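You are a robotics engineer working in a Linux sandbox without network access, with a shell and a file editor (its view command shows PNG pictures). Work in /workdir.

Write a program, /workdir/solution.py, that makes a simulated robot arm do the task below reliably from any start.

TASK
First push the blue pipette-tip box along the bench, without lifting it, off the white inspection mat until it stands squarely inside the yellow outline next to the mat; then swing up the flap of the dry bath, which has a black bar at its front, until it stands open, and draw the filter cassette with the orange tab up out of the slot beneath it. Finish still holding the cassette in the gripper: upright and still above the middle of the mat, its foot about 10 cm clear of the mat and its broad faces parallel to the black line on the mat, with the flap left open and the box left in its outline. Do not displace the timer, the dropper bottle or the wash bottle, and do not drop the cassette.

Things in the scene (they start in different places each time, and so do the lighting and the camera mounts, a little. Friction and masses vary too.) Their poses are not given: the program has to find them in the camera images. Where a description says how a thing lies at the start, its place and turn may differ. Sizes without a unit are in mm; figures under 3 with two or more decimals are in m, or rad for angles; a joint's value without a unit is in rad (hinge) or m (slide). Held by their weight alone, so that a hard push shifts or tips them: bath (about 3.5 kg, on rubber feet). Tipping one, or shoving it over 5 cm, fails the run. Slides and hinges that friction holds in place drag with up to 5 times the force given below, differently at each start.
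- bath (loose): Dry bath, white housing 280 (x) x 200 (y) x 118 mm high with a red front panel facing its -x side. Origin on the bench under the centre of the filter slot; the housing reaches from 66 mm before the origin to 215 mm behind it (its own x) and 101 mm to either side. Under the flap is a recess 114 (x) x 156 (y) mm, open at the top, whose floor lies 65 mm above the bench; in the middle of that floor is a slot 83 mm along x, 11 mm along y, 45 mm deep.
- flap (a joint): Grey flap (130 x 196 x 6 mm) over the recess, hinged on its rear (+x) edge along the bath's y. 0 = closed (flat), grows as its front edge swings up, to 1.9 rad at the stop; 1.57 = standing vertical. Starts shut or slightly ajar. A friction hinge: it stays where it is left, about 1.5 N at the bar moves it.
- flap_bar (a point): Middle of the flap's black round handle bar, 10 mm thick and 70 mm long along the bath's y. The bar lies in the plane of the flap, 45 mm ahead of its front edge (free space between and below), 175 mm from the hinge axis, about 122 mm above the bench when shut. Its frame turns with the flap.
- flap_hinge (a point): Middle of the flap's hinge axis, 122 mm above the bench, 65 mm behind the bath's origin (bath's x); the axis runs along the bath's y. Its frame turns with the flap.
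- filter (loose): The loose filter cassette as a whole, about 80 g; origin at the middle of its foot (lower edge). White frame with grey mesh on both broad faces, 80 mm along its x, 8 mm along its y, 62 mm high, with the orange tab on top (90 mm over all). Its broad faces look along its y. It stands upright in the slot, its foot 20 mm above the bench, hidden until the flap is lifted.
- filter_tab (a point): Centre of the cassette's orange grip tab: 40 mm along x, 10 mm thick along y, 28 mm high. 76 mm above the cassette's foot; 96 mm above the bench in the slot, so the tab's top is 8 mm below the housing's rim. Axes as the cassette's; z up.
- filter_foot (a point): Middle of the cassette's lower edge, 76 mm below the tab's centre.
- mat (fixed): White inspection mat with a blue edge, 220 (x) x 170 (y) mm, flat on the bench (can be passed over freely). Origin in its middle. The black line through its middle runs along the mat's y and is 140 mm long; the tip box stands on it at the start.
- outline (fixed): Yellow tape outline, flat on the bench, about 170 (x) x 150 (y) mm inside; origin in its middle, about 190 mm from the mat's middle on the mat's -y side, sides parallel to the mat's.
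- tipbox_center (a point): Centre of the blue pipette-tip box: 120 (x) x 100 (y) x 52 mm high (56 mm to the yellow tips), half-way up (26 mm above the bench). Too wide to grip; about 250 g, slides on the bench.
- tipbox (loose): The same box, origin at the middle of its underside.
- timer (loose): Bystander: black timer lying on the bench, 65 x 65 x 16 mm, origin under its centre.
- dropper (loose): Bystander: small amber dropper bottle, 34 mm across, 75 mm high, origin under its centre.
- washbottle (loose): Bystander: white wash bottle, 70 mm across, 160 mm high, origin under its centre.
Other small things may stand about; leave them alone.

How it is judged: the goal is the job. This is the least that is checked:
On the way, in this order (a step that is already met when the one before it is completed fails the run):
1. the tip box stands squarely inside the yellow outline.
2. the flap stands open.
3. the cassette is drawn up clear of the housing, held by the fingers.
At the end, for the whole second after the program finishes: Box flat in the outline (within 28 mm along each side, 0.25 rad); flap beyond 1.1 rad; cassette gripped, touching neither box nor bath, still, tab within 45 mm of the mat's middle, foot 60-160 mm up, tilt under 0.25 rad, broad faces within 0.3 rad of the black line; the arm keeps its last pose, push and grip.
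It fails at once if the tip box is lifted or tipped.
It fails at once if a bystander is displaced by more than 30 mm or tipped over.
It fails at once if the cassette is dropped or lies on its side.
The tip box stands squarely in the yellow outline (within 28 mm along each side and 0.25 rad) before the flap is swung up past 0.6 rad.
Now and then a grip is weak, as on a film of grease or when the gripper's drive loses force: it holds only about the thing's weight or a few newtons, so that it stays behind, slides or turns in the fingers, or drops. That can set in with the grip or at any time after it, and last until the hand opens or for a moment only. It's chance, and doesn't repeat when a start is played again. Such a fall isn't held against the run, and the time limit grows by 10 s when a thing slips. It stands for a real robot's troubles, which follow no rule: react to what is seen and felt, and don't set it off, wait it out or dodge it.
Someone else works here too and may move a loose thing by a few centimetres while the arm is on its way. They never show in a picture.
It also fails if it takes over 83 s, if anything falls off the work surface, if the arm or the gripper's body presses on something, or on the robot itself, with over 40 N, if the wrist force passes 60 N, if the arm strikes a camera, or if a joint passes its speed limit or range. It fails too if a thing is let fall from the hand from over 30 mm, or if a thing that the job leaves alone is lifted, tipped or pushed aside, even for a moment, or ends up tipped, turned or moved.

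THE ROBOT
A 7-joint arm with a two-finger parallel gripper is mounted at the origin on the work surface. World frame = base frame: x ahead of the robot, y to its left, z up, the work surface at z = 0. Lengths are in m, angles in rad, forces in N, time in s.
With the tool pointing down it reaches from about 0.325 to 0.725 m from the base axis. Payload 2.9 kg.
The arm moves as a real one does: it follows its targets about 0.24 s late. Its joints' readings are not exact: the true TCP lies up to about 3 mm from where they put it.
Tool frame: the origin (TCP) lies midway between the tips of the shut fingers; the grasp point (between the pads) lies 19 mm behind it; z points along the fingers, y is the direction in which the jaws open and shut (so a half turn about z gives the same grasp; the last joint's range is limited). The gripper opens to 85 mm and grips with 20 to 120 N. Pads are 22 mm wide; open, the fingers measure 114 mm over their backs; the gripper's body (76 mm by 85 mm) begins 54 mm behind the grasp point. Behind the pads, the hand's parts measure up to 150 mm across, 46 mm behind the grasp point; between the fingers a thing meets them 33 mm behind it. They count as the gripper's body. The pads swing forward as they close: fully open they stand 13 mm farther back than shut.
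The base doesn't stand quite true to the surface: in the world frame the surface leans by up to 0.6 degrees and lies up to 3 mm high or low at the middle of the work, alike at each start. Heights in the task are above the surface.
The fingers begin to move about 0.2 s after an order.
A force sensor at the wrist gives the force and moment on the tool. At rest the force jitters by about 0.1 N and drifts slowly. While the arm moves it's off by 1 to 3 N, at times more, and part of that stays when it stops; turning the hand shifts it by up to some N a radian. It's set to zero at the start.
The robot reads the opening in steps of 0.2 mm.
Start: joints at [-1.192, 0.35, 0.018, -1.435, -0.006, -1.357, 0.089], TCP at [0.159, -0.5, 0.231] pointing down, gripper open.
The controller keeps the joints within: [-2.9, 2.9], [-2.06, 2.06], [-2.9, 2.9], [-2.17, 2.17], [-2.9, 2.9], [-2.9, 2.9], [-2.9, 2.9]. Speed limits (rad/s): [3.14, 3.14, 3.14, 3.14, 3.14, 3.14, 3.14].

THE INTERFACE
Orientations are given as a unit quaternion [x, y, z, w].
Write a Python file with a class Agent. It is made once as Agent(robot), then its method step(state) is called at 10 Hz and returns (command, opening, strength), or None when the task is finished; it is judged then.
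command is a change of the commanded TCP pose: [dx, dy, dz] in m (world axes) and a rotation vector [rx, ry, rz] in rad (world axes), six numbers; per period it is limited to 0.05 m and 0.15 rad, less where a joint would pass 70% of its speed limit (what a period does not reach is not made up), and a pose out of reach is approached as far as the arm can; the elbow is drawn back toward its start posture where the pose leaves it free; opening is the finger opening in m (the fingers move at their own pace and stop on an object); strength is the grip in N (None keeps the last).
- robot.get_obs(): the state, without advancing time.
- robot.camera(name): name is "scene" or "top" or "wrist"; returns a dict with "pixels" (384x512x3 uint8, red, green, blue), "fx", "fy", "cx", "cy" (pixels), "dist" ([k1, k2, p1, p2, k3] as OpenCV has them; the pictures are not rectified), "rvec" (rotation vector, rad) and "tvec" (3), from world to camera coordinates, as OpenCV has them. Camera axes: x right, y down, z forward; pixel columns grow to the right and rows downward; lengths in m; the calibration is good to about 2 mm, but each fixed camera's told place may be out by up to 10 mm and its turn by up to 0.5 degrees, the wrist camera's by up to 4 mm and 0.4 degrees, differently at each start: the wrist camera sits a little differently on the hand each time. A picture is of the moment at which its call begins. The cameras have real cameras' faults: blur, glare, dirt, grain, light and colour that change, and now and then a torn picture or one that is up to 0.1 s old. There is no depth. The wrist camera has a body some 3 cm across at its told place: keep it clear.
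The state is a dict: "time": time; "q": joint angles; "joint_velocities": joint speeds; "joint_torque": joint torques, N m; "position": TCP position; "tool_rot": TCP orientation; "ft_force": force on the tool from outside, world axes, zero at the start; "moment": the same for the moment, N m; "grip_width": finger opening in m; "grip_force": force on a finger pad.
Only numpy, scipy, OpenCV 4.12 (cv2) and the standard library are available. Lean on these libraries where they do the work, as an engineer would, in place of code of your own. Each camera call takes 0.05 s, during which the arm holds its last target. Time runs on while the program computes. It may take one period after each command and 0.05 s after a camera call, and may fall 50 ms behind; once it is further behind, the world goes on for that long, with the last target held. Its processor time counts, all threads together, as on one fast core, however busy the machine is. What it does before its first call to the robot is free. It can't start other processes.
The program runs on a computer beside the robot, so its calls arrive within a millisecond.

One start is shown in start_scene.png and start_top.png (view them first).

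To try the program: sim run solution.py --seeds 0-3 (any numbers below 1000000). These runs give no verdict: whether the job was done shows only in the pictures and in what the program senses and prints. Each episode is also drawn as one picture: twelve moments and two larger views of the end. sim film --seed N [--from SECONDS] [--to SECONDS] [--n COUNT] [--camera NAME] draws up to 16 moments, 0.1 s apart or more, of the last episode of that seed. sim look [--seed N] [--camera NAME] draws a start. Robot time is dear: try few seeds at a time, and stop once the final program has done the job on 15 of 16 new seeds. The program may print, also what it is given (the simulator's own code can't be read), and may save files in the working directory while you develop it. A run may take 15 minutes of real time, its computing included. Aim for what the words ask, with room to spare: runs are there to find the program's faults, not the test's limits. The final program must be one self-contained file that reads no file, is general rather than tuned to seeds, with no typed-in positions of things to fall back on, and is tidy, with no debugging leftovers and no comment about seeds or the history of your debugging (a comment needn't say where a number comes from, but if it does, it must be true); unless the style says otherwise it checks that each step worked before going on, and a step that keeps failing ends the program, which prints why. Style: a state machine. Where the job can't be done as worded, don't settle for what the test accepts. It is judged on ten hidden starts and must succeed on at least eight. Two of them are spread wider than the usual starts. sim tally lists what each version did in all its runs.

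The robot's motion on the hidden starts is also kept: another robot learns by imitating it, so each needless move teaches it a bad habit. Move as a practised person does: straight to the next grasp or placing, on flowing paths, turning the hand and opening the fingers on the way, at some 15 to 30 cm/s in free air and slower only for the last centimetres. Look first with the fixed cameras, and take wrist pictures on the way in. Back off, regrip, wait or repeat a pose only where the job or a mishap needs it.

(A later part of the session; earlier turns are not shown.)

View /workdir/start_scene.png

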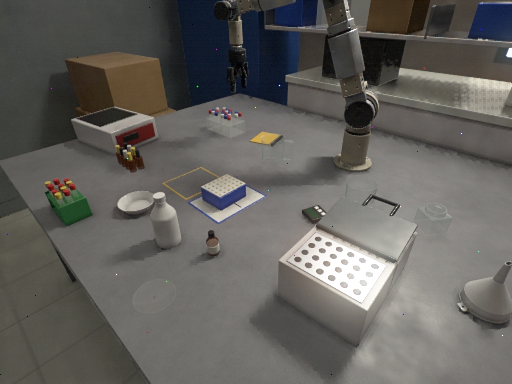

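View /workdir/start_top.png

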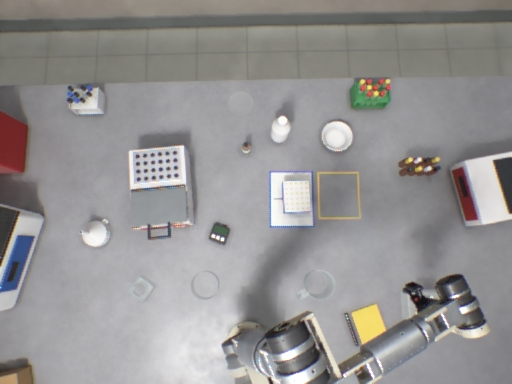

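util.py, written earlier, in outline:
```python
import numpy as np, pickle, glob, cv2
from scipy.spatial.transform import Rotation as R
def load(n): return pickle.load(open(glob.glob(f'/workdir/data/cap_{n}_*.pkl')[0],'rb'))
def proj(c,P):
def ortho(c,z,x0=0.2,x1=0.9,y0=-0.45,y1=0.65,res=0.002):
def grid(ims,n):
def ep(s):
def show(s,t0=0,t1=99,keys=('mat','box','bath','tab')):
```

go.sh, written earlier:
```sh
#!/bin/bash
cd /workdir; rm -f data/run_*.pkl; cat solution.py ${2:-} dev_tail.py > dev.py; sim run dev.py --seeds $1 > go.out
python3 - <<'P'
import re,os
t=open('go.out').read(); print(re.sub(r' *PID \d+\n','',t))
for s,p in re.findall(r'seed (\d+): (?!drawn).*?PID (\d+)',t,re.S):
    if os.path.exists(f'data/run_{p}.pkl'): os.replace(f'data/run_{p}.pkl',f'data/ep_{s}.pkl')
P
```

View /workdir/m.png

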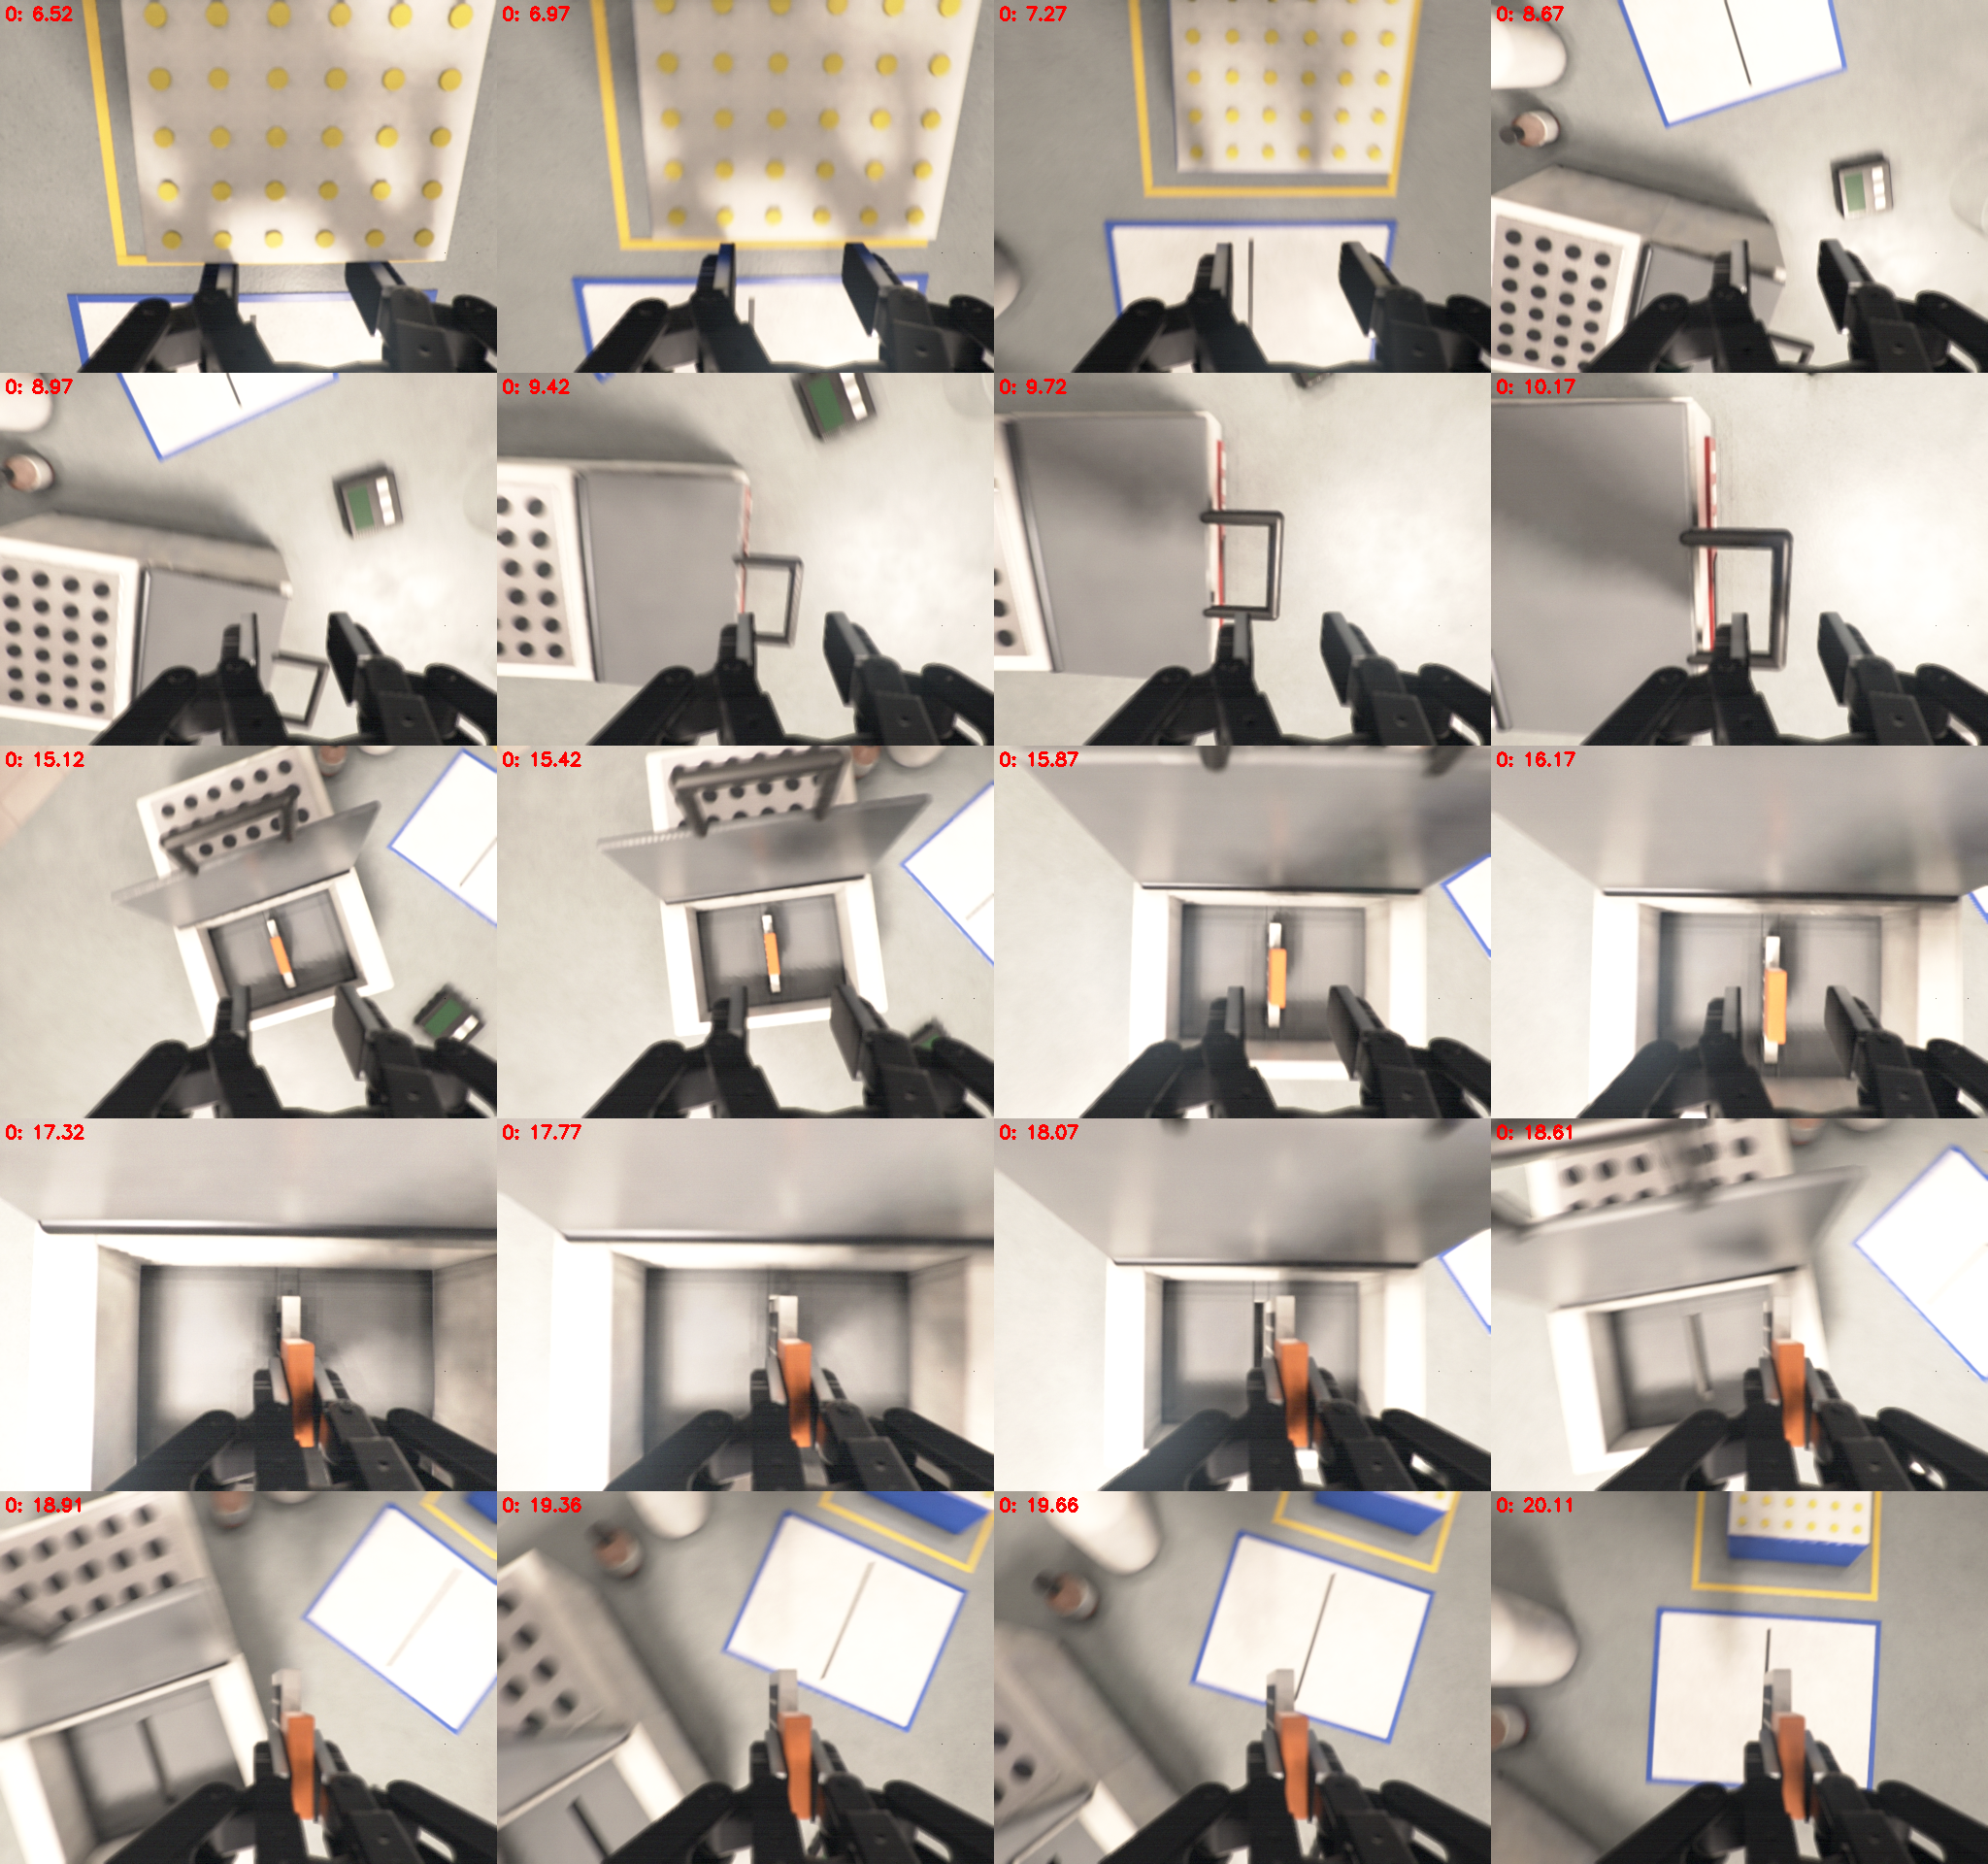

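```bash
cd /workdir; ./go.sh 5,13,14,18,24,11
```

```text
seed 5: ran (22.36 s, 0.31 s of it while the program computed)
  peaks (forces smoothed over 0.04 s; joint_speed as a share of its limit): {'wrist_N': 17.16, 'joint_speed': 0.44}
  printed:
      0.0 s  survey
      0.0 s  reach_box
      4.4 s  push_box
      6.5 s  check_box
             box off by -4, -20 mm and 0.01 rad
      8.0 s  reach_bar
     10.6 s  grip_bar
     11.1 s  swing_flap
     13.5 s  reach_tab
     16.8 s  grip_tab
     17.4 s  carry
seed 13: ran (25.14 s, 0.24 s of it while the program computed)
  peaks (forces smoothed over 0.04 s; joint_speed as a share of its limit): {'wrist_N': 15.16, 'joint_speed': 0.5}
  printed:
      0.0 s  survey
      0.0 s  reach_box
      5.0 s  push_box
      7.1 s  check_box
             box off by -10, -9 mm and -0.01 rad
      8.6 s  reach_bar
     13.2 s  grip_bar
     13.7 s  swing_flap
     16.0 s  reach_tab
     19.2 s  grip_tab
     19.8 s  carry
seed 14: ran (22.9 s, 0.3 s of it while the program computed)
  peaks (forces smoothed over 0.04 s; joint_speed as a share of its limit): {'wrist_N': 10.61, 'joint_speed': 0.4}
  printed:
      0.0 s  survey
      0.0 s  reach_box
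      4.8 s  push_box
      7.1 s  check_box
             box off by 2, 5 mm and 0.03 rad
      8.6 s  reach_bar
     11.4 s  grip_bar
     11.9 s  swing_flap
     14.3 s  reach_tab
     17.5 s  grip_tab
     18.1 s  carry
seed 18: ran (23.42 s, 0.17 s of it while the program computed)
  peaks (forces smoothed over 0.04 s; joint_speed as a share of its limit): {'wrist_N': 10.94, 'joint_speed': 0.51}
  printed:
      0.0 s  survey
      0.0 s  reach_box
      3.7 s  push_box
      5.8 s  check_box
             box off by 7, 16 mm and 0.00 rad
      7.3 s  reach_bar
     11.5 s  grip_bar
     12.0 s  swing_flap
     14.4 s  reach_tab
     17.6 s  grip_tab
     18.2 s  carry
seed 24: ran (22.22 s, 0.12 s of it while the program computed)
  peaks (forces smoothed over 0.04 s; joint_speed as a share of its limit): {'wrist_N': 12.67, 'joint_speed': 0.4}
  printed:
      0.0 s  survey
      0.0 s  reach_box
      4.4 s  push_box
      6.5 s  check_box
             box off by 2, 0 mm and 0.01 rad
      8.0 s  reach_bar
     10.5 s  grip_bar
     11.0 s  swing_flap
     13.3 s  reach_tab
     16.6 s  grip_tab
     17.2 s  carry
seed 11: ran (23.34 s, 0.09 s of it while the program computed)
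  peaks (forces smoothed over 0.04 s; joint_speed as a share of its limit): {'wrist_N': 10.84, 'joint_speed': 0.3}
  printed:
      0.0 s  survey
      0.0 s  reach_box
      3.7 s  push_box
      6.0 s  check_box
             box off by -1, 3 mm and -0.00 rad
      6.9 s  reach_bar
     10.6 s  grip_bar
     11.1 s  swing_flap
     13.4 s  reach_tab
     16.6 s  grip_tab
     17.2 s  carry
seed 5 drawn, picture: /workdir/pics/film_58_5.png
seed 11 drawn, picture: /workdir/pics/film_58_11.png
seed 13 drawn, picture: /workdir/pics/film_58_13.png
seed 14 drawn, picture: /workdir/pics/film_58_14.png
seed 18 drawn, picture: /workdir/pics/film_58_18.png
seed 24 drawn, picture: /workdir/pics/film_58_24.png
6 run
```

```bash
cd /workdir; cat >> util.py <<'E'
def ends(seeds,out='m.png'):
    ims=[]
    for s in seeds:
        f=sorted(glob.glob(f'/workdir/pics/film_*_{s}.png'),key=lambda f:int(f.split('_')[1]))[-1]
        im=cv2.resize(cv2.imread(f)[675:],None,fx=.75,fy=.75,interpolation=cv2.INTER_AREA); cv2.putText(im,str(s),(10,50),0,1,(0,0,255),2); ims.append(im)
    cv2.imwrite(out,grid(ims,2))
E
python3 -c "
from util import *
ends([5,13,14,18,24,11])
for s in [5,13,14,18,24,11]:
    L,_=ep(s); print(s,L[30]['stance'],L[-1]['co'],L[50]['flap'],[L[-1][k] for k in ('mat','box','bath','tab')],L[-1]['st']['grip_width'],np.abs([l['st']['q'] for l in L]).max(0))
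show(5,2,8,('mat','box')); show(13,2.5,8.6,('mat','box'))
"
python3 -c "
from util import *
ims=[]
for s,a,b in [(5,3.2,7.8),(13,3.8,8.4),(18,2.5,7.2),(14,3.5,8.4)]:
    sheet(s,a,b,4,out='m2.png'); ims.append(cv2.imread('m2.png'))
cv2.imwrite('m2.png',np.vstack(ims))"
```

View /workdir/m.png

View /workdir/m2.png

```text
5 (0, 0.36, 0.0, 0.05, 0.009) -0.001 0.02 [(array([ 0.456, -0.075, -0.036]), 11), (array([ 0.46 , -0.277, -0.022]), 0), (array([0.51 , 0.148, 0.108]), 7), (array([0.518, 0.152, 0.108]), 10)] 0.0093 [1.196 0.616 0.302 1.966 0.35  1.39  1.982]
13 (0, 0.24, 0.01, 0.05, 0.009) -0.0026200000000000004 0.12 [(array([ 0.648, -0.102, -0.172]), 15), (array([ 0.604, -0.29 , -0.179]), 0), (array([ 0.602,  0.289, -0.595]), 11), (array([ 0.602,  0.29 , -0.595]), 10)] 0.008928 [1.196 0.876 0.521 1.553 0.39  1.559 1.792]
14 (0, 0.36, 0.01, 0.05, 0.016) -0.00125 0.06 [(array([ 0.589, -0.056,  0.052]), 12), (array([ 0.607, -0.241,  0.077]), 0), (array([0.505, 0.161, 0.358]), 4), (array([0.504, 0.157, 0.358]), 10)] 0.008928 [1.196 0.867 0.308 1.967 0.285 1.523 1.82 ]
18 (0, 0.0, 0.0, 0.05, 0.016) -0.00123 0.06 [(array([ 0.362, -0.211,  0.158]), 10), (array([ 0.406, -0.369,  0.158]), 0), (array([ 0.497,  0.189, -0.778]), 9), (array([ 0.493,  0.194, -0.778]), 10)] 0.0093 [1.196 0.526 0.608 2.123 0.367 1.443 1.721]
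24 (0, 0.0, -0.01, 0.05, 0.016) 0.0032300000000000007 0.1 [(array([ 0.442, -0.042,  0.168]), 11), (array([ 0.463, -0.225,  0.176]), 0), (array([0.544, 0.163, 0.227]), 3), (array([0.544, 0.167, 0.227]), 9)] 0.0093 [1.196 0.46  0.382 2.091 0.323 1.377 2.051]
11 (0, 0.0, 0.0, 0.05, 0.016) -0.00143 0.14 [(array([ 0.4  , -0.204,  0.056]), 11), (array([ 0.403, -0.398,  0.051]), 4), (array([0.515, 0.34 , 0.026]), 4), (array([0.513, 0.337, 0.026]), 10)] 0.009114 [1.196 0.567 0.471 2.103 0.39  1.402 2.446]
 2.13 [ 0.371 -0.142  0.207 -1.497] [ 0.321 -0.23   0.218] F [ 0.  -0.2  0.3] w 50.0 0 mat [ 0.456 -0.074 -0.038] 1 box [ 0.452 -0.064 -0.019] 0
 2.28 [ 0.39  -0.114  0.204 -1.52 ] [ 0.337 -0.202  0.215] F [-0.1 -0.1  0.1] w 50.0 0 mat [ 0.456 -0.075 -0.031] 2 box [ 0.455 -0.066 -0.012] 1
 2.43 [ 0.41  -0.085  0.2   -1.534] [ 0.356 -0.172  0.213] F [-0.6 -1.5 -0.4] w 50.0 0 mat [ 0.456 -0.075 -0.021] 3 box [ 0.455 -0.067 -0.006] 2
 2.58 [ 0.428 -0.055  0.195 -1.547] [ 0.374 -0.143  0.212] F [ 1.3 -0.3  1.2] w 50.0 0 mat [ 0.456 -0.075 -0.021] 4 box [ 0.456 -0.067 -0.006] 3
 2.73 [ 0.445 -0.025  0.188 -1.565] [ 0.39  -0.114  0.206] F [0.2 0.4 0.1] w 50.0 0 mat [ 0.455 -0.075 -0.021] 5 box [ 0.456 -0.067 -0.006] 4
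 2.88 [ 0.456  0.     0.17  -1.577] [ 0.409 -0.084  0.202] F [ 0.5 -0.6 -0.2] w 50.0 0 mat [ 0.455 -0.074 -0.024] 6 box [ 0.456 -0.066 -0.006] 5
 3.03 [ 0.456  0.011  0.137 -1.577] [ 0.427 -0.056  0.196] F [ 1.6 -0.8  0.3] w 50.0 0 mat [ 0.455 -0.073 -0.027] 7 box [ 0.456 -0.066 -0.006] 6
 3.18 [ 0.456  0.014  0.109 -1.577] [ 0.443 -0.028  0.185] F [ 0.6 -1.   1.3] w 50.0 0 mat [ 0.455 -0.073 -0.027] 7 box [ 0.456 -0.065 -0.006] 7
 3.33 [ 0.456  0.014  0.087 -1.577] [ 0.453 -0.006  0.163] F [-0.4 -0.9  1.8] w 50.0 0 mat [ 0.455 -0.073 -0.027] 7 box [ 0.456 -0.065 -0.006] 7
 3.48 [ 0.456  0.014  0.071 -1.577] [0.456 0.008 0.136] F [-1.2 -0.3  0.3] w 50.0 0 mat [ 0.455 -0.073 -0.027] 7 box [ 0.456 -0.065 -0.006] 7
 3.63 [ 0.456  0.014  0.062 -1.577] [0.457 0.012 0.111] F [-0.2  0.1 -0.6] w 50.0 0 mat [ 0.455 -0.073 -0.027] 7 box [ 0.456 -0.065 -0.006] 7
 3.78 [ 0.456  0.014  0.053 -1.577] [0.456 0.011 0.091] F [ 0.5 -0.8 -0.1] w 50.0 0 mat [ 0.455 -0.073 -0.027] 7 box [ 0.456 -0.065 -0.006] 7
 3.93 [ 0.456  0.014  0.044 -1.577] [0.456 0.009 0.076] F [-0.1 -1.1  0.4] w 50.0 0 mat [ 0.455 -0.073 -0.027] 7 box [ 0.456 -0.065 -0.006] 7
 4.08 [ 0.456  0.014  0.035 -1.577] [0.456 0.009 0.063] F [ 0.9 -0.3  0.2] w 50.0 0 mat [ 0.455 -0.073 -0.027] 7 box [ 0.456 -0.065 -0.006] 7
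 4.18 [ 0.456  0.014  0.029 -1.577] [0.456 0.011 0.056] F [ 0.6 -0.5  0.3] w 50.0 0 mat [ 0.455 -0.073 -0.027] 7 box [ 0.456 -0.065 -0.006] 7
 4.28 [ 0.456  0.014  0.028 -1.577] [0.456 0.012 0.048] F [ 0.3 -0.3  0.4] w 50.0 0 mat [ 0.455 -0.073 -0.027] 7 box [ 0.456 -0.065 -0.006] 7
 4.38 [ 0.456  0.009  0.028 -1.577] [0.456 0.013 0.04 ] F [ 1.  -0.6  0.3] w 50.0 0 mat [ 0.455 -0.073 -0.027] 7 box [ 0.456 -0.065 -0.006] 7
 4.48 [ 0.457 -0.001  0.028 -1.578] [0.456 0.014 0.034] F [ 0.3  0.2 -0.2] w 50.0 0 mat [ 0.455 -0.073 -0.027] 7 box [ 0.456 -0.065 -0.006] 7
 4.58 [ 0.457 -0.013  0.028 -1.58 ] [0.456 0.013 0.031] F [ 0.8 -0.3  0.3] w 50.0 0 mat [ 0.455 -0.073 -0.027] 7 box [ 0.456 -0.065 -0.006] 7
 4.68 [ 0.458 -0.024  0.028 -1.582] [0.454 0.01  0.028] F [ 0.7 -0.2 -0.2] w 50.0 0 mat [ 0.455 -0.073 -0.027] 7 box [ 0.456 -0.065 -0.006] 7
 4.78 [ 0.459 -0.036  0.028 -1.584] [0.455 0.007 0.027] F [-0.9 -0.1  0.1] w 50.0 0 mat [ 0.455 -0.073 -0.027] 7 box [ 0.456 -0.065 -0.006] 7
 4.88 [ 0.46  -0.048  0.028 -1.587] [0.457 0.    0.028] F [-0.6  3.4 -0.6] w 50.0 0 mat [ 0.455 -0.073 -0.027] 7 box [ 0.456 -0.065 -0.006] 7
 4.98 [ 0.46  -0.06   0.028 -1.589] [ 0.458 -0.015  0.028] F [-0.3  0.4 -0.1] w 50.0 0 mat [ 0.455 -0.073 -0.027] 7 box [ 0.456 -0.065 -0.006] 7
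 5.08 [ 0.461 -0.072  0.028 -1.591] [ 0.459 -0.03   0.028] F [0.4 1.6 0.4] w 50.0 0 mat [ 0.455 -0.073 -0.027] 7 box [ 0.456 -0.065 -0.006] 7
 5.18 [ 0.462 -0.084  0.028 -1.593] [ 0.46  -0.043  0.028] F [ 0.9 -0.3  1.5] w 50.0 0 mat [ 0.455 -0.073 -0.027] 7 box [ 0.456 -0.065 -0.006] 7
 5.28 [ 0.462 -0.096  0.028 -1.594] [ 0.46  -0.055  0.028] F [0.6 0.3 1.4] w 50.0 1 mat [ 0.455 -0.073 -0.027] 7 box [ 0.456 -0.065 -0.006] 7
 5.38 [ 0.463 -0.108  0.028 -1.595] [ 0.461 -0.067  0.028] F [0.5 1.  0.9] w 50.0 1 mat [ 0.455 -0.073 -0.027] 7 box [ 0.456 -0.065 -0.006] 7
 5.48 [ 0.464 -0.12   0.028 -1.596] [ 0.462 -0.079  0.028] F [0.5 0.6 1.6] w 50.0 1 mat [ 0.455 -0.073 -0.027] 7 box [ 0.456 -0.065 -0.006] 7
 5.58 [ 0.464 -0.132  0.028 -1.597] [ 0.463 -0.09   0.028] F [1.3 1.4 1.9] w 50.0 1 mat [ 0.455 -0.073 -0.027] 7 box [ 0.456 -0.065 -0.006] 7
 5.68 [ 0.465 -0.144  0.028 -1.597] [ 0.463 -0.103  0.028] F [0.5 0.2 2.4] w 50.0 1 mat [ 0.455 -0.073 -0.027] 7 box [ 0.456 -0.065 -0.006] 7
 5.78 [ 0.465 -0.156  0.028 -1.597] [ 0.464 -0.115  0.028] F [0.6 0.9 3.2] w 50.0 1 mat [ 0.455 -0.073 -0.027] 7 box [ 0.456 -0.065 -0.006] 7
 5.88 [ 0.466 -0.168  0.028 -1.597] [ 0.464 -0.127  0.028] F [0.  0.5 3.4] w 50.0 1 mat [ 0.455 -0.073 -0.027] 7 box [ 0.456 -0.065 -0.006] 7
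 5.98 [ 0.467 -0.178  0.028 -1.597] [ 0.465 -0.139  0.028] F [0.2 0.4 3.5] w 50.0 1 mat [ 0.455 -0.073 -0.027] 7 box [ 0.456 -0.065 -0.006] 7
 6.08 [ 0.467 -0.184  0.028 -1.598] [ 0.465 -0.151  0.028] F [0.9 0.6 2.5] w 50.0 1 mat [ 0.455 -0.073 -0.027] 7 box [ 0.456 -0.065 -0.006] 7
 6.18 [ 0.467 -0.185  0.028 -1.598] [ 0.466 -0.163  0.028] F [ 0.7 -0.3  2.5] w 50.0 1 mat [ 0.455 -0.073 -0.027] 7 box [ 0.456 -0.065 -0.006] 7
 6.28 [ 0.467 -0.185  0.028 -1.598] [ 0.466 -0.172  0.028] F [0.  0.8 2.5] w 50.0 1 mat [ 0.455 -0.073 -0.027] 7 box [ 0.456 -0.065 -0.006] 7
 6.38 [ 0.467 -0.185  0.028 -1.598] [ 0.466 -0.18   0.028] F [0.6 0.9 2.1] w 50.0 1 mat [ 0.455 -0.073 -0.027] 7 box [ 0.456 -0.065 -0.006] 7
 6.48 [ 0.467 -0.183  0.032 -1.598] [ 0.465 -0.186  0.028] F [ 0.9 -1.   1. ] w 50.0 0 mat [ 0.455 -0.073 -0.027] 7 box [ 0.465 -0.256 -0.027] 0
 6.63 [ 0.467 -0.176  0.05  -1.598] [ 0.465 -0.186  0.028] F [ 1.3  0.4 -0.2] w 50.0 0 mat [ 0.455 -0.073 -0.027] 7 box [ 0.465 -0.256 -0.027] 0
 6.78 [ 0.467 -0.168  0.079 -1.598] [ 0.465 -0.185  0.028] F [ 0.3 -1.  -0. ] w 50.0 0 mat [ 0.455 -0.073 -0.027] 7 box [ 0.465 -0.256 -0.027] 0
 6.93 [ 0.468 -0.16   0.114 -1.598] [ 0.465 -0.181  0.038] F [ 0.7 -0.2 -1.5] w 50.0 0 mat [ 0.455 -0.073 -0.027] 7 box [ 0.465 -0.256 -0.027] 0
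 7.08 [ 0.468 -0.152  0.149 -1.598] [ 0.466 -0.175  0.06 ] F [-0.2 -0.8 -0.7] w 50.0 0 mat [ 0.455 -0.073 -0.027] 7 box [ 0.465 -0.256 -0.027] 0
 7.23 [ 0.468 -0.15   0.158 -1.598] [ 0.467 -0.167  0.09 ] F [ 0.7 -0.7  0.2] w 50.0 0 mat [ 0.455 -0.073 -0.027] 7 box [ 0.465 -0.256 -0.027] 0
 7.38 [ 0.468 -0.15   0.158 -1.598] [ 0.468 -0.159  0.123] F [ 1.2 -1.2  0.7] w 50.0 0 mat [ 0.456 -0.074 -0.032] 8 box [ 0.465 -0.257 -0.032] 0
 7.53 [ 0.468 -0.15   0.158 -1.598] [ 0.468 -0.153  0.145] F [ 0.2 -0.5  1. ] w 50.0 0 mat [ 0.456 -0.074 -0.04 ] 9 box [ 0.464 -0.257 -0.04 ] 0
 7.68 [ 0.468 -0.15   0.158 -1.598] [ 0.468 -0.15   0.153] F [ 0.  -0.3  0. ] w 50.0 0 mat [ 0.456 -0.074 -0.038] 10 box [ 0.465 -0.257 -0.038] 0
 7.83 [ 0.468 -0.15   0.158 -1.598] [ 0.468 -0.15   0.156] F [ 0.2 -0.4 -0.2] w 50.0 0 mat [ 0.456 -0.075 -0.036] 11 box [ 0.465 -0.257 -0.036] 0
 7.98 [ 0.464 -0.135  0.19  -1.592] [ 0.467 -0.151  0.157] F [ 0.2 -0.5 -0.1] w 50.0 0 mat [ 0.456 -0.075 -0.036] 11 box [ 0.46  -0.277 -0.022] 0
 2.54 [ 0.549 -0.149  0.206 -1.687] [ 0.476 -0.215  0.217] F [-0.5  0.6  0.3] w 50.0 0 mat [ 0.65  -0.103 -0.164] 2 box [ 0.642 -0.086 -0.252] 0
 2.69 [ 0.538 -0.154  0.206 -1.683] [ 0.5   -0.196  0.215] F [ 1.1 -0.4  0.3] w 50.0 0 mat [ 0.649 -0.103 -0.167] 3 box [ 0.642 -0.087 -0.26 ] 1
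 2.84 [ 0.563 -0.132  0.203 -1.717] [ 0.524 -0.176  0.212] F [ 0.5 -0.2  0.3] w 50.0 0 mat [ 0.65  -0.103 -0.177] 4 box [ 0.641 -0.088 -0.264] 2
 2.99 [ 0.589 -0.108  0.2   -1.749] [ 0.537 -0.155  0.211] F [ 0.4  1.9 -0.1] w 50.0 0 mat [ 0.65  -0.103 -0.183] 5 box [ 0.641 -0.088 -0.268] 3
 3.14 [ 0.614 -0.084  0.196 -1.781] [ 0.545 -0.155  0.209] F [-3.7 -1.2  0.8] w 50.0 0 mat [ 0.65  -0.103 -0.186] 6 box [ 0.641 -0.088 -0.268] 4
 3.29 [ 0.639 -0.06   0.19  -1.809] [ 0.568 -0.133  0.206] F [-0.5 -0.1 -0.6] w 50.0 0 mat [ 0.649 -0.103 -0.18 ] 7 box [ 0.641 -0.087 -0.268] 5
 3.44 [ 0.663 -0.036  0.18  -1.835] [ 0.592 -0.11   0.202] F [ 0.2 -0.2 -0.8] w 50.0 0 mat [ 0.649 -0.104 -0.175] 8 box [ 0.641 -0.087 -0.268] 6
 3.59 [ 0.669 -0.022  0.149 -1.839] [ 0.617 -0.087  0.198] F [ 0.3  1.3 -0. ] w 50.0 0 mat [ 0.649 -0.102 -0.177] 9 box [ 0.641 -0.087 -0.268] 7
 3.74 [ 0.67  -0.016  0.119 -1.839] [ 0.641 -0.063  0.19 ] F [0.  1.9 1.4] w 50.0 0 mat [ 0.649 -0.101 -0.183] 10 box [ 0.64  -0.087 -0.268] 8
 3.89 [ 0.67  -0.016  0.095 -1.839] [ 0.657 -0.042  0.17 ] F [ 0.3  0.8 -0. ] w 50.0 0 mat [ 0.648 -0.102 -0.171] 11 box [ 0.64  -0.087 -0.268] 9
 4.04 [ 0.67  -0.016  0.077 -1.839] [ 0.668 -0.025  0.147] F [-0.2 -0.1 -0.1] w 50.0 0 mat [ 0.648 -0.102 -0.171] 11 box [ 0.64  -0.087 -0.268] 9
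 4.19 [ 0.67  -0.016  0.066 -1.839] [ 0.671 -0.013  0.121] F [ 0.3  1.6 -0.7] w 50.0 0 mat [ 0.648 -0.102 -0.171] 11 box [ 0.64  -0.087 -0.268] 9
 4.34 [ 0.67  -0.016  0.057 -1.839] [ 0.671 -0.015  0.098] F [ 0.4  0.7 -0.5] w 50.0 0 mat [ 0.648 -0.102 -0.171] 11 box [ 0.64  -0.087 -0.268] 9
 4.49 [ 0.67  -0.016  0.048 -1.839] [ 0.67 -0.02  0.08] F [ 0.6 -0.4 -0.3] w 50.0 0 mat [ 0.648 -0.102 -0.171] 11 box [ 0.64  -0.087 -0.268] 9
 4.64 [ 0.67  -0.016  0.039 -1.839] [ 0.669 -0.026  0.067] F [ 0.3 -0.8 -0.4] w 50.0 0 mat [ 0.648 -0.102 -0.171] 11 box [ 0.64  -0.087 -0.268] 9
 4.79 [ 0.67  -0.016  0.03  -1.839] [ 0.669 -0.021  0.057] F [-0.1  0.4  0.1] w 50.0 0 mat [ 0.648 -0.102 -0.171] 11 box [ 0.64  -0.087 -0.268] 9
 4.89 [ 0.67  -0.016  0.028 -1.839] [ 0.669 -0.02   0.05 ] F [ 0.6  0.3 -0.1] w 50.0 0 mat [ 0.648 -0.102 -0.171] 11 box [ 0.64  -0.087 -0.268] 9
 4.99 [ 0.669 -0.021  0.028 -1.838] [ 0.669 -0.019  0.042] F [-0.1  0.2 -0.1] w 50.0 0 mat [ 0.648 -0.102 -0.171] 11 box [ 0.64  -0.087 -0.268] 9
 5.09 [ 0.667 -0.031  0.028 -1.834] [ 0.669 -0.018  0.035] F [ 0.7 -0.4 -0.1] w 50.0 0 mat [ 0.648 -0.102 -0.171] 11 box [ 0.64  -0.087 -0.268] 9
 5.19 [ 0.664 -0.042  0.028 -1.827] [ 0.669 -0.018  0.031] F [0.8 0.7 0.2] w 50.0 0 mat [ 0.648 -0.102 -0.171] 11 box [ 0.64  -0.087 -0.268] 9
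 5.29 [ 0.662 -0.054  0.028 -1.817] [ 0.668 -0.02   0.029] F [ 0.5  0.9 -0. ] w 50.0 0 mat [ 0.648 -0.102 -0.171] 11 box [ 0.64  -0.087 -0.268] 9
 5.39 [ 0.66  -0.065  0.028 -1.807] [ 0.667 -0.022  0.029] F [-0.3 -0.3 -0.1] w 50.0 0 mat [ 0.648 -0.102 -0.171] 11 box [ 0.64  -0.087 -0.268] 9
 5.49 [ 0.658 -0.077  0.028 -1.796] [ 0.667 -0.029  0.028] F [0.4 3.1 1.3] w 50.0 0 mat [ 0.648 -0.102 -0.171] 11 box [ 0.64  -0.087 -0.268] 9
 5.59 [ 0.656 -0.088  0.028 -1.784] [ 0.663 -0.045  0.027] F [0.4 1.7 0.7] w 50.0 0 mat [ 0.648 -0.102 -0.171] 11 box [ 0.64  -0.087 -0.268] 9
 5.69 [ 0.654 -0.1    0.028 -1.773] [ 0.659 -0.06   0.026] F [0.2 0.9 0.4] w 50.0 0 mat [ 0.648 -0.102 -0.171] 11 box [ 0.64  -0.087 -0.268] 9
 5.79 [ 0.652 -0.111  0.028 -1.765] [ 0.657 -0.074  0.026] F [ 0.8  1.  -0.6] w 50.0 0 mat [ 0.648 -0.102 -0.171] 11 box [ 0.64  -0.087 -0.268] 9
 5.89 [ 0.65  -0.123  0.028 -1.759] [ 0.655 -0.088  0.027] F [-0.4  1.   0.8] w 50.0 0 mat [ 0.648 -0.102 -0.171] 11 box [ 0.64  -0.087 -0.268] 9
 5.99 [ 0.648 -0.135  0.028 -1.754] [ 0.652 -0.102  0.027] F [0.8 1.2 1.3] w 50.0 0 mat [ 0.648 -0.102 -0.171] 11 box [ 0.64  -0.087 -0.268] 9
 6.09 [ 0.646 -0.147  0.028 -1.75 ] [ 0.65  -0.114  0.027] F [0.6 0.5 0.1] w 50.0 0 mat [ 0.648 -0.102 -0.171] 11 box [ 0.64  -0.087 -0.268] 9
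 6.19 [ 0.644 -0.159  0.028 -1.747] [ 0.649 -0.123  0.027] F [ 0.7  1.1 -0. ] w 50.0 0 mat [ 0.648 -0.102 -0.171] 11 box [ 0.64  -0.087 -0.268] 9
 6.29 [ 0.643 -0.17   0.028 -1.745] [ 0.648 -0.131  0.028] F [ 0.7  1.1 -0.5] w 50.0 0 mat [ 0.648 -0.102 -0.171] 11 box [ 0.64  -0.087 -0.268] 9
 6.39 [ 0.641 -0.182  0.028 -1.744] [ 0.647 -0.141  0.028] F [0.8 1.2 0.3] w 50.0 0 mat [ 0.648 -0.102 -0.171] 11 box [ 0.64  -0.087 -0.268] 9
 6.49 [ 0.64  -0.194  0.028 -1.743] [ 0.646 -0.152  0.028] F [ 1.2  0.7 -0.3] w 50.0 0 mat [ 0.648 -0.102 -0.171] 11 box [ 0.64  -0.087 -0.268] 9
 6.59 [ 0.638 -0.206  0.028 -1.742] [ 0.644 -0.163  0.028] F [1.  1.3 0. ] w 50.0 0 mat [ 0.648 -0.102 -0.171] 11 box [ 0.64  -0.087 -0.268] 9
 6.69 [ 0.637 -0.214  0.028 -1.742] [ 0.643 -0.175  0.028] F [-0.2  0.9  0. ] w 50.0 0 mat [ 0.648 -0.102 -0.171] 11 box [ 0.64  -0.087 -0.268] 9
 6.79 [ 0.636 -0.219  0.028 -1.742] [ 0.641 -0.186  0.028] F [1.4 0.7 0.7] w 50.0 0 mat [ 0.648 -0.102 -0.171] 11 box [ 0.64  -0.087 -0.268] 9
 6.89 [ 0.636 -0.219  0.028 -1.742] [ 0.64  -0.198  0.028] F [-0.4  1.1  0.7] w 50.0 0 mat [ 0.648 -0.102 -0.171] 11 box [ 0.64  -0.087 -0.268] 9
 6.99 [ 0.636 -0.219  0.028 -1.742] [ 0.638 -0.21   0.028] F [1.  0.1 0.8] w 50.0 0 mat [ 0.648 -0.102 -0.171] 11 box [ 0.64  -0.087 -0.268] 9
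 7.09 [ 0.637 -0.216  0.032 -1.742] [ 0.636 -0.22   0.028] F [1.4 0.7 0.9] w 50.0 1 mat [ 0.648 -0.102 -0.171] 11 box [ 0.615 -0.283 -0.171] 0
 7.24 [ 0.638 -0.21   0.05  -1.742] [ 0.634 -0.225  0.027] F [-0.   0.3  0.5] w 50.0 0 mat [ 0.648 -0.102 -0.171] 11 box [ 0.615 -0.283 -0.171] 0
 7.39 [ 0.639 -0.202  0.079 -1.742] [ 0.634 -0.222  0.028] F [ 0.5 -0.1  0.2] w 50.0 0 mat [ 0.648 -0.102 -0.171] 11 box [ 0.615 -0.283 -0.171] 0
 7.54 [ 0.641 -0.194  0.114 -1.742] [ 0.633 -0.218  0.035] F [ 0.2 -0.2  0.1] w 50.0 0 mat [ 0.648 -0.102 -0.171] 11 box [ 0.615 -0.283 -0.171] 0
 7.69 [ 0.642 -0.186  0.149 -1.742] [ 0.637 -0.21   0.059] F [ 0.8  0.6 -0.2] w 50.0 0 mat [ 0.648 -0.102 -0.171] 11 box [ 0.615 -0.283 -0.171] 0
 7.84 [ 0.642 -0.184  0.158 -1.742] [ 0.639 -0.201  0.089] F [1.2 0.7 0.2] w 50.0 0 mat [ 0.648 -0.102 -0.171] 11 box [ 0.615 -0.283 -0.171] 0
 7.99 [ 0.642 -0.184  0.158 -1.742] [ 0.641 -0.194  0.122] F [ 0.9 -0.4  1. ] w 50.0 0 mat [ 0.648 -0.101 -0.172] 12 box [ 0.615 -0.283 -0.172] 0
 8.14 [ 0.642 -0.184  0.158 -1.742] [ 0.642 -0.188  0.144] F [0.8 0.4 0.7] w 50.0 0 mat [ 0.648 -0.101 -0.172] 13 box [ 0.615 -0.283 -0.172] 0
 8.29 [ 0.642 -0.184  0.158 -1.742] [ 0.642 -0.186  0.153] F [0.4 0.7 0. ] w 50.0 0 mat [ 0.648 -0.101 -0.172] 14 box [ 0.615 -0.283 -0.172] 0
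 8.44 [ 0.642 -0.184  0.158 -1.742] [ 0.641 -0.186  0.156] F [1.  0.6 0.1] w 50.0 0 mat [ 0.648 -0.102 -0.172] 15 box [ 0.615 -0.283 -0.172] 0
 8.59 [ 0.638 -0.168  0.182 -1.66 ] [ 0.641 -0.186  0.157] F [ 0.5  0.4 -0.2] w 50.0 0 mat [ 0.648 -0.102 -0.172] 15 box [ 0.604 -0.29  -0.179] 0
```

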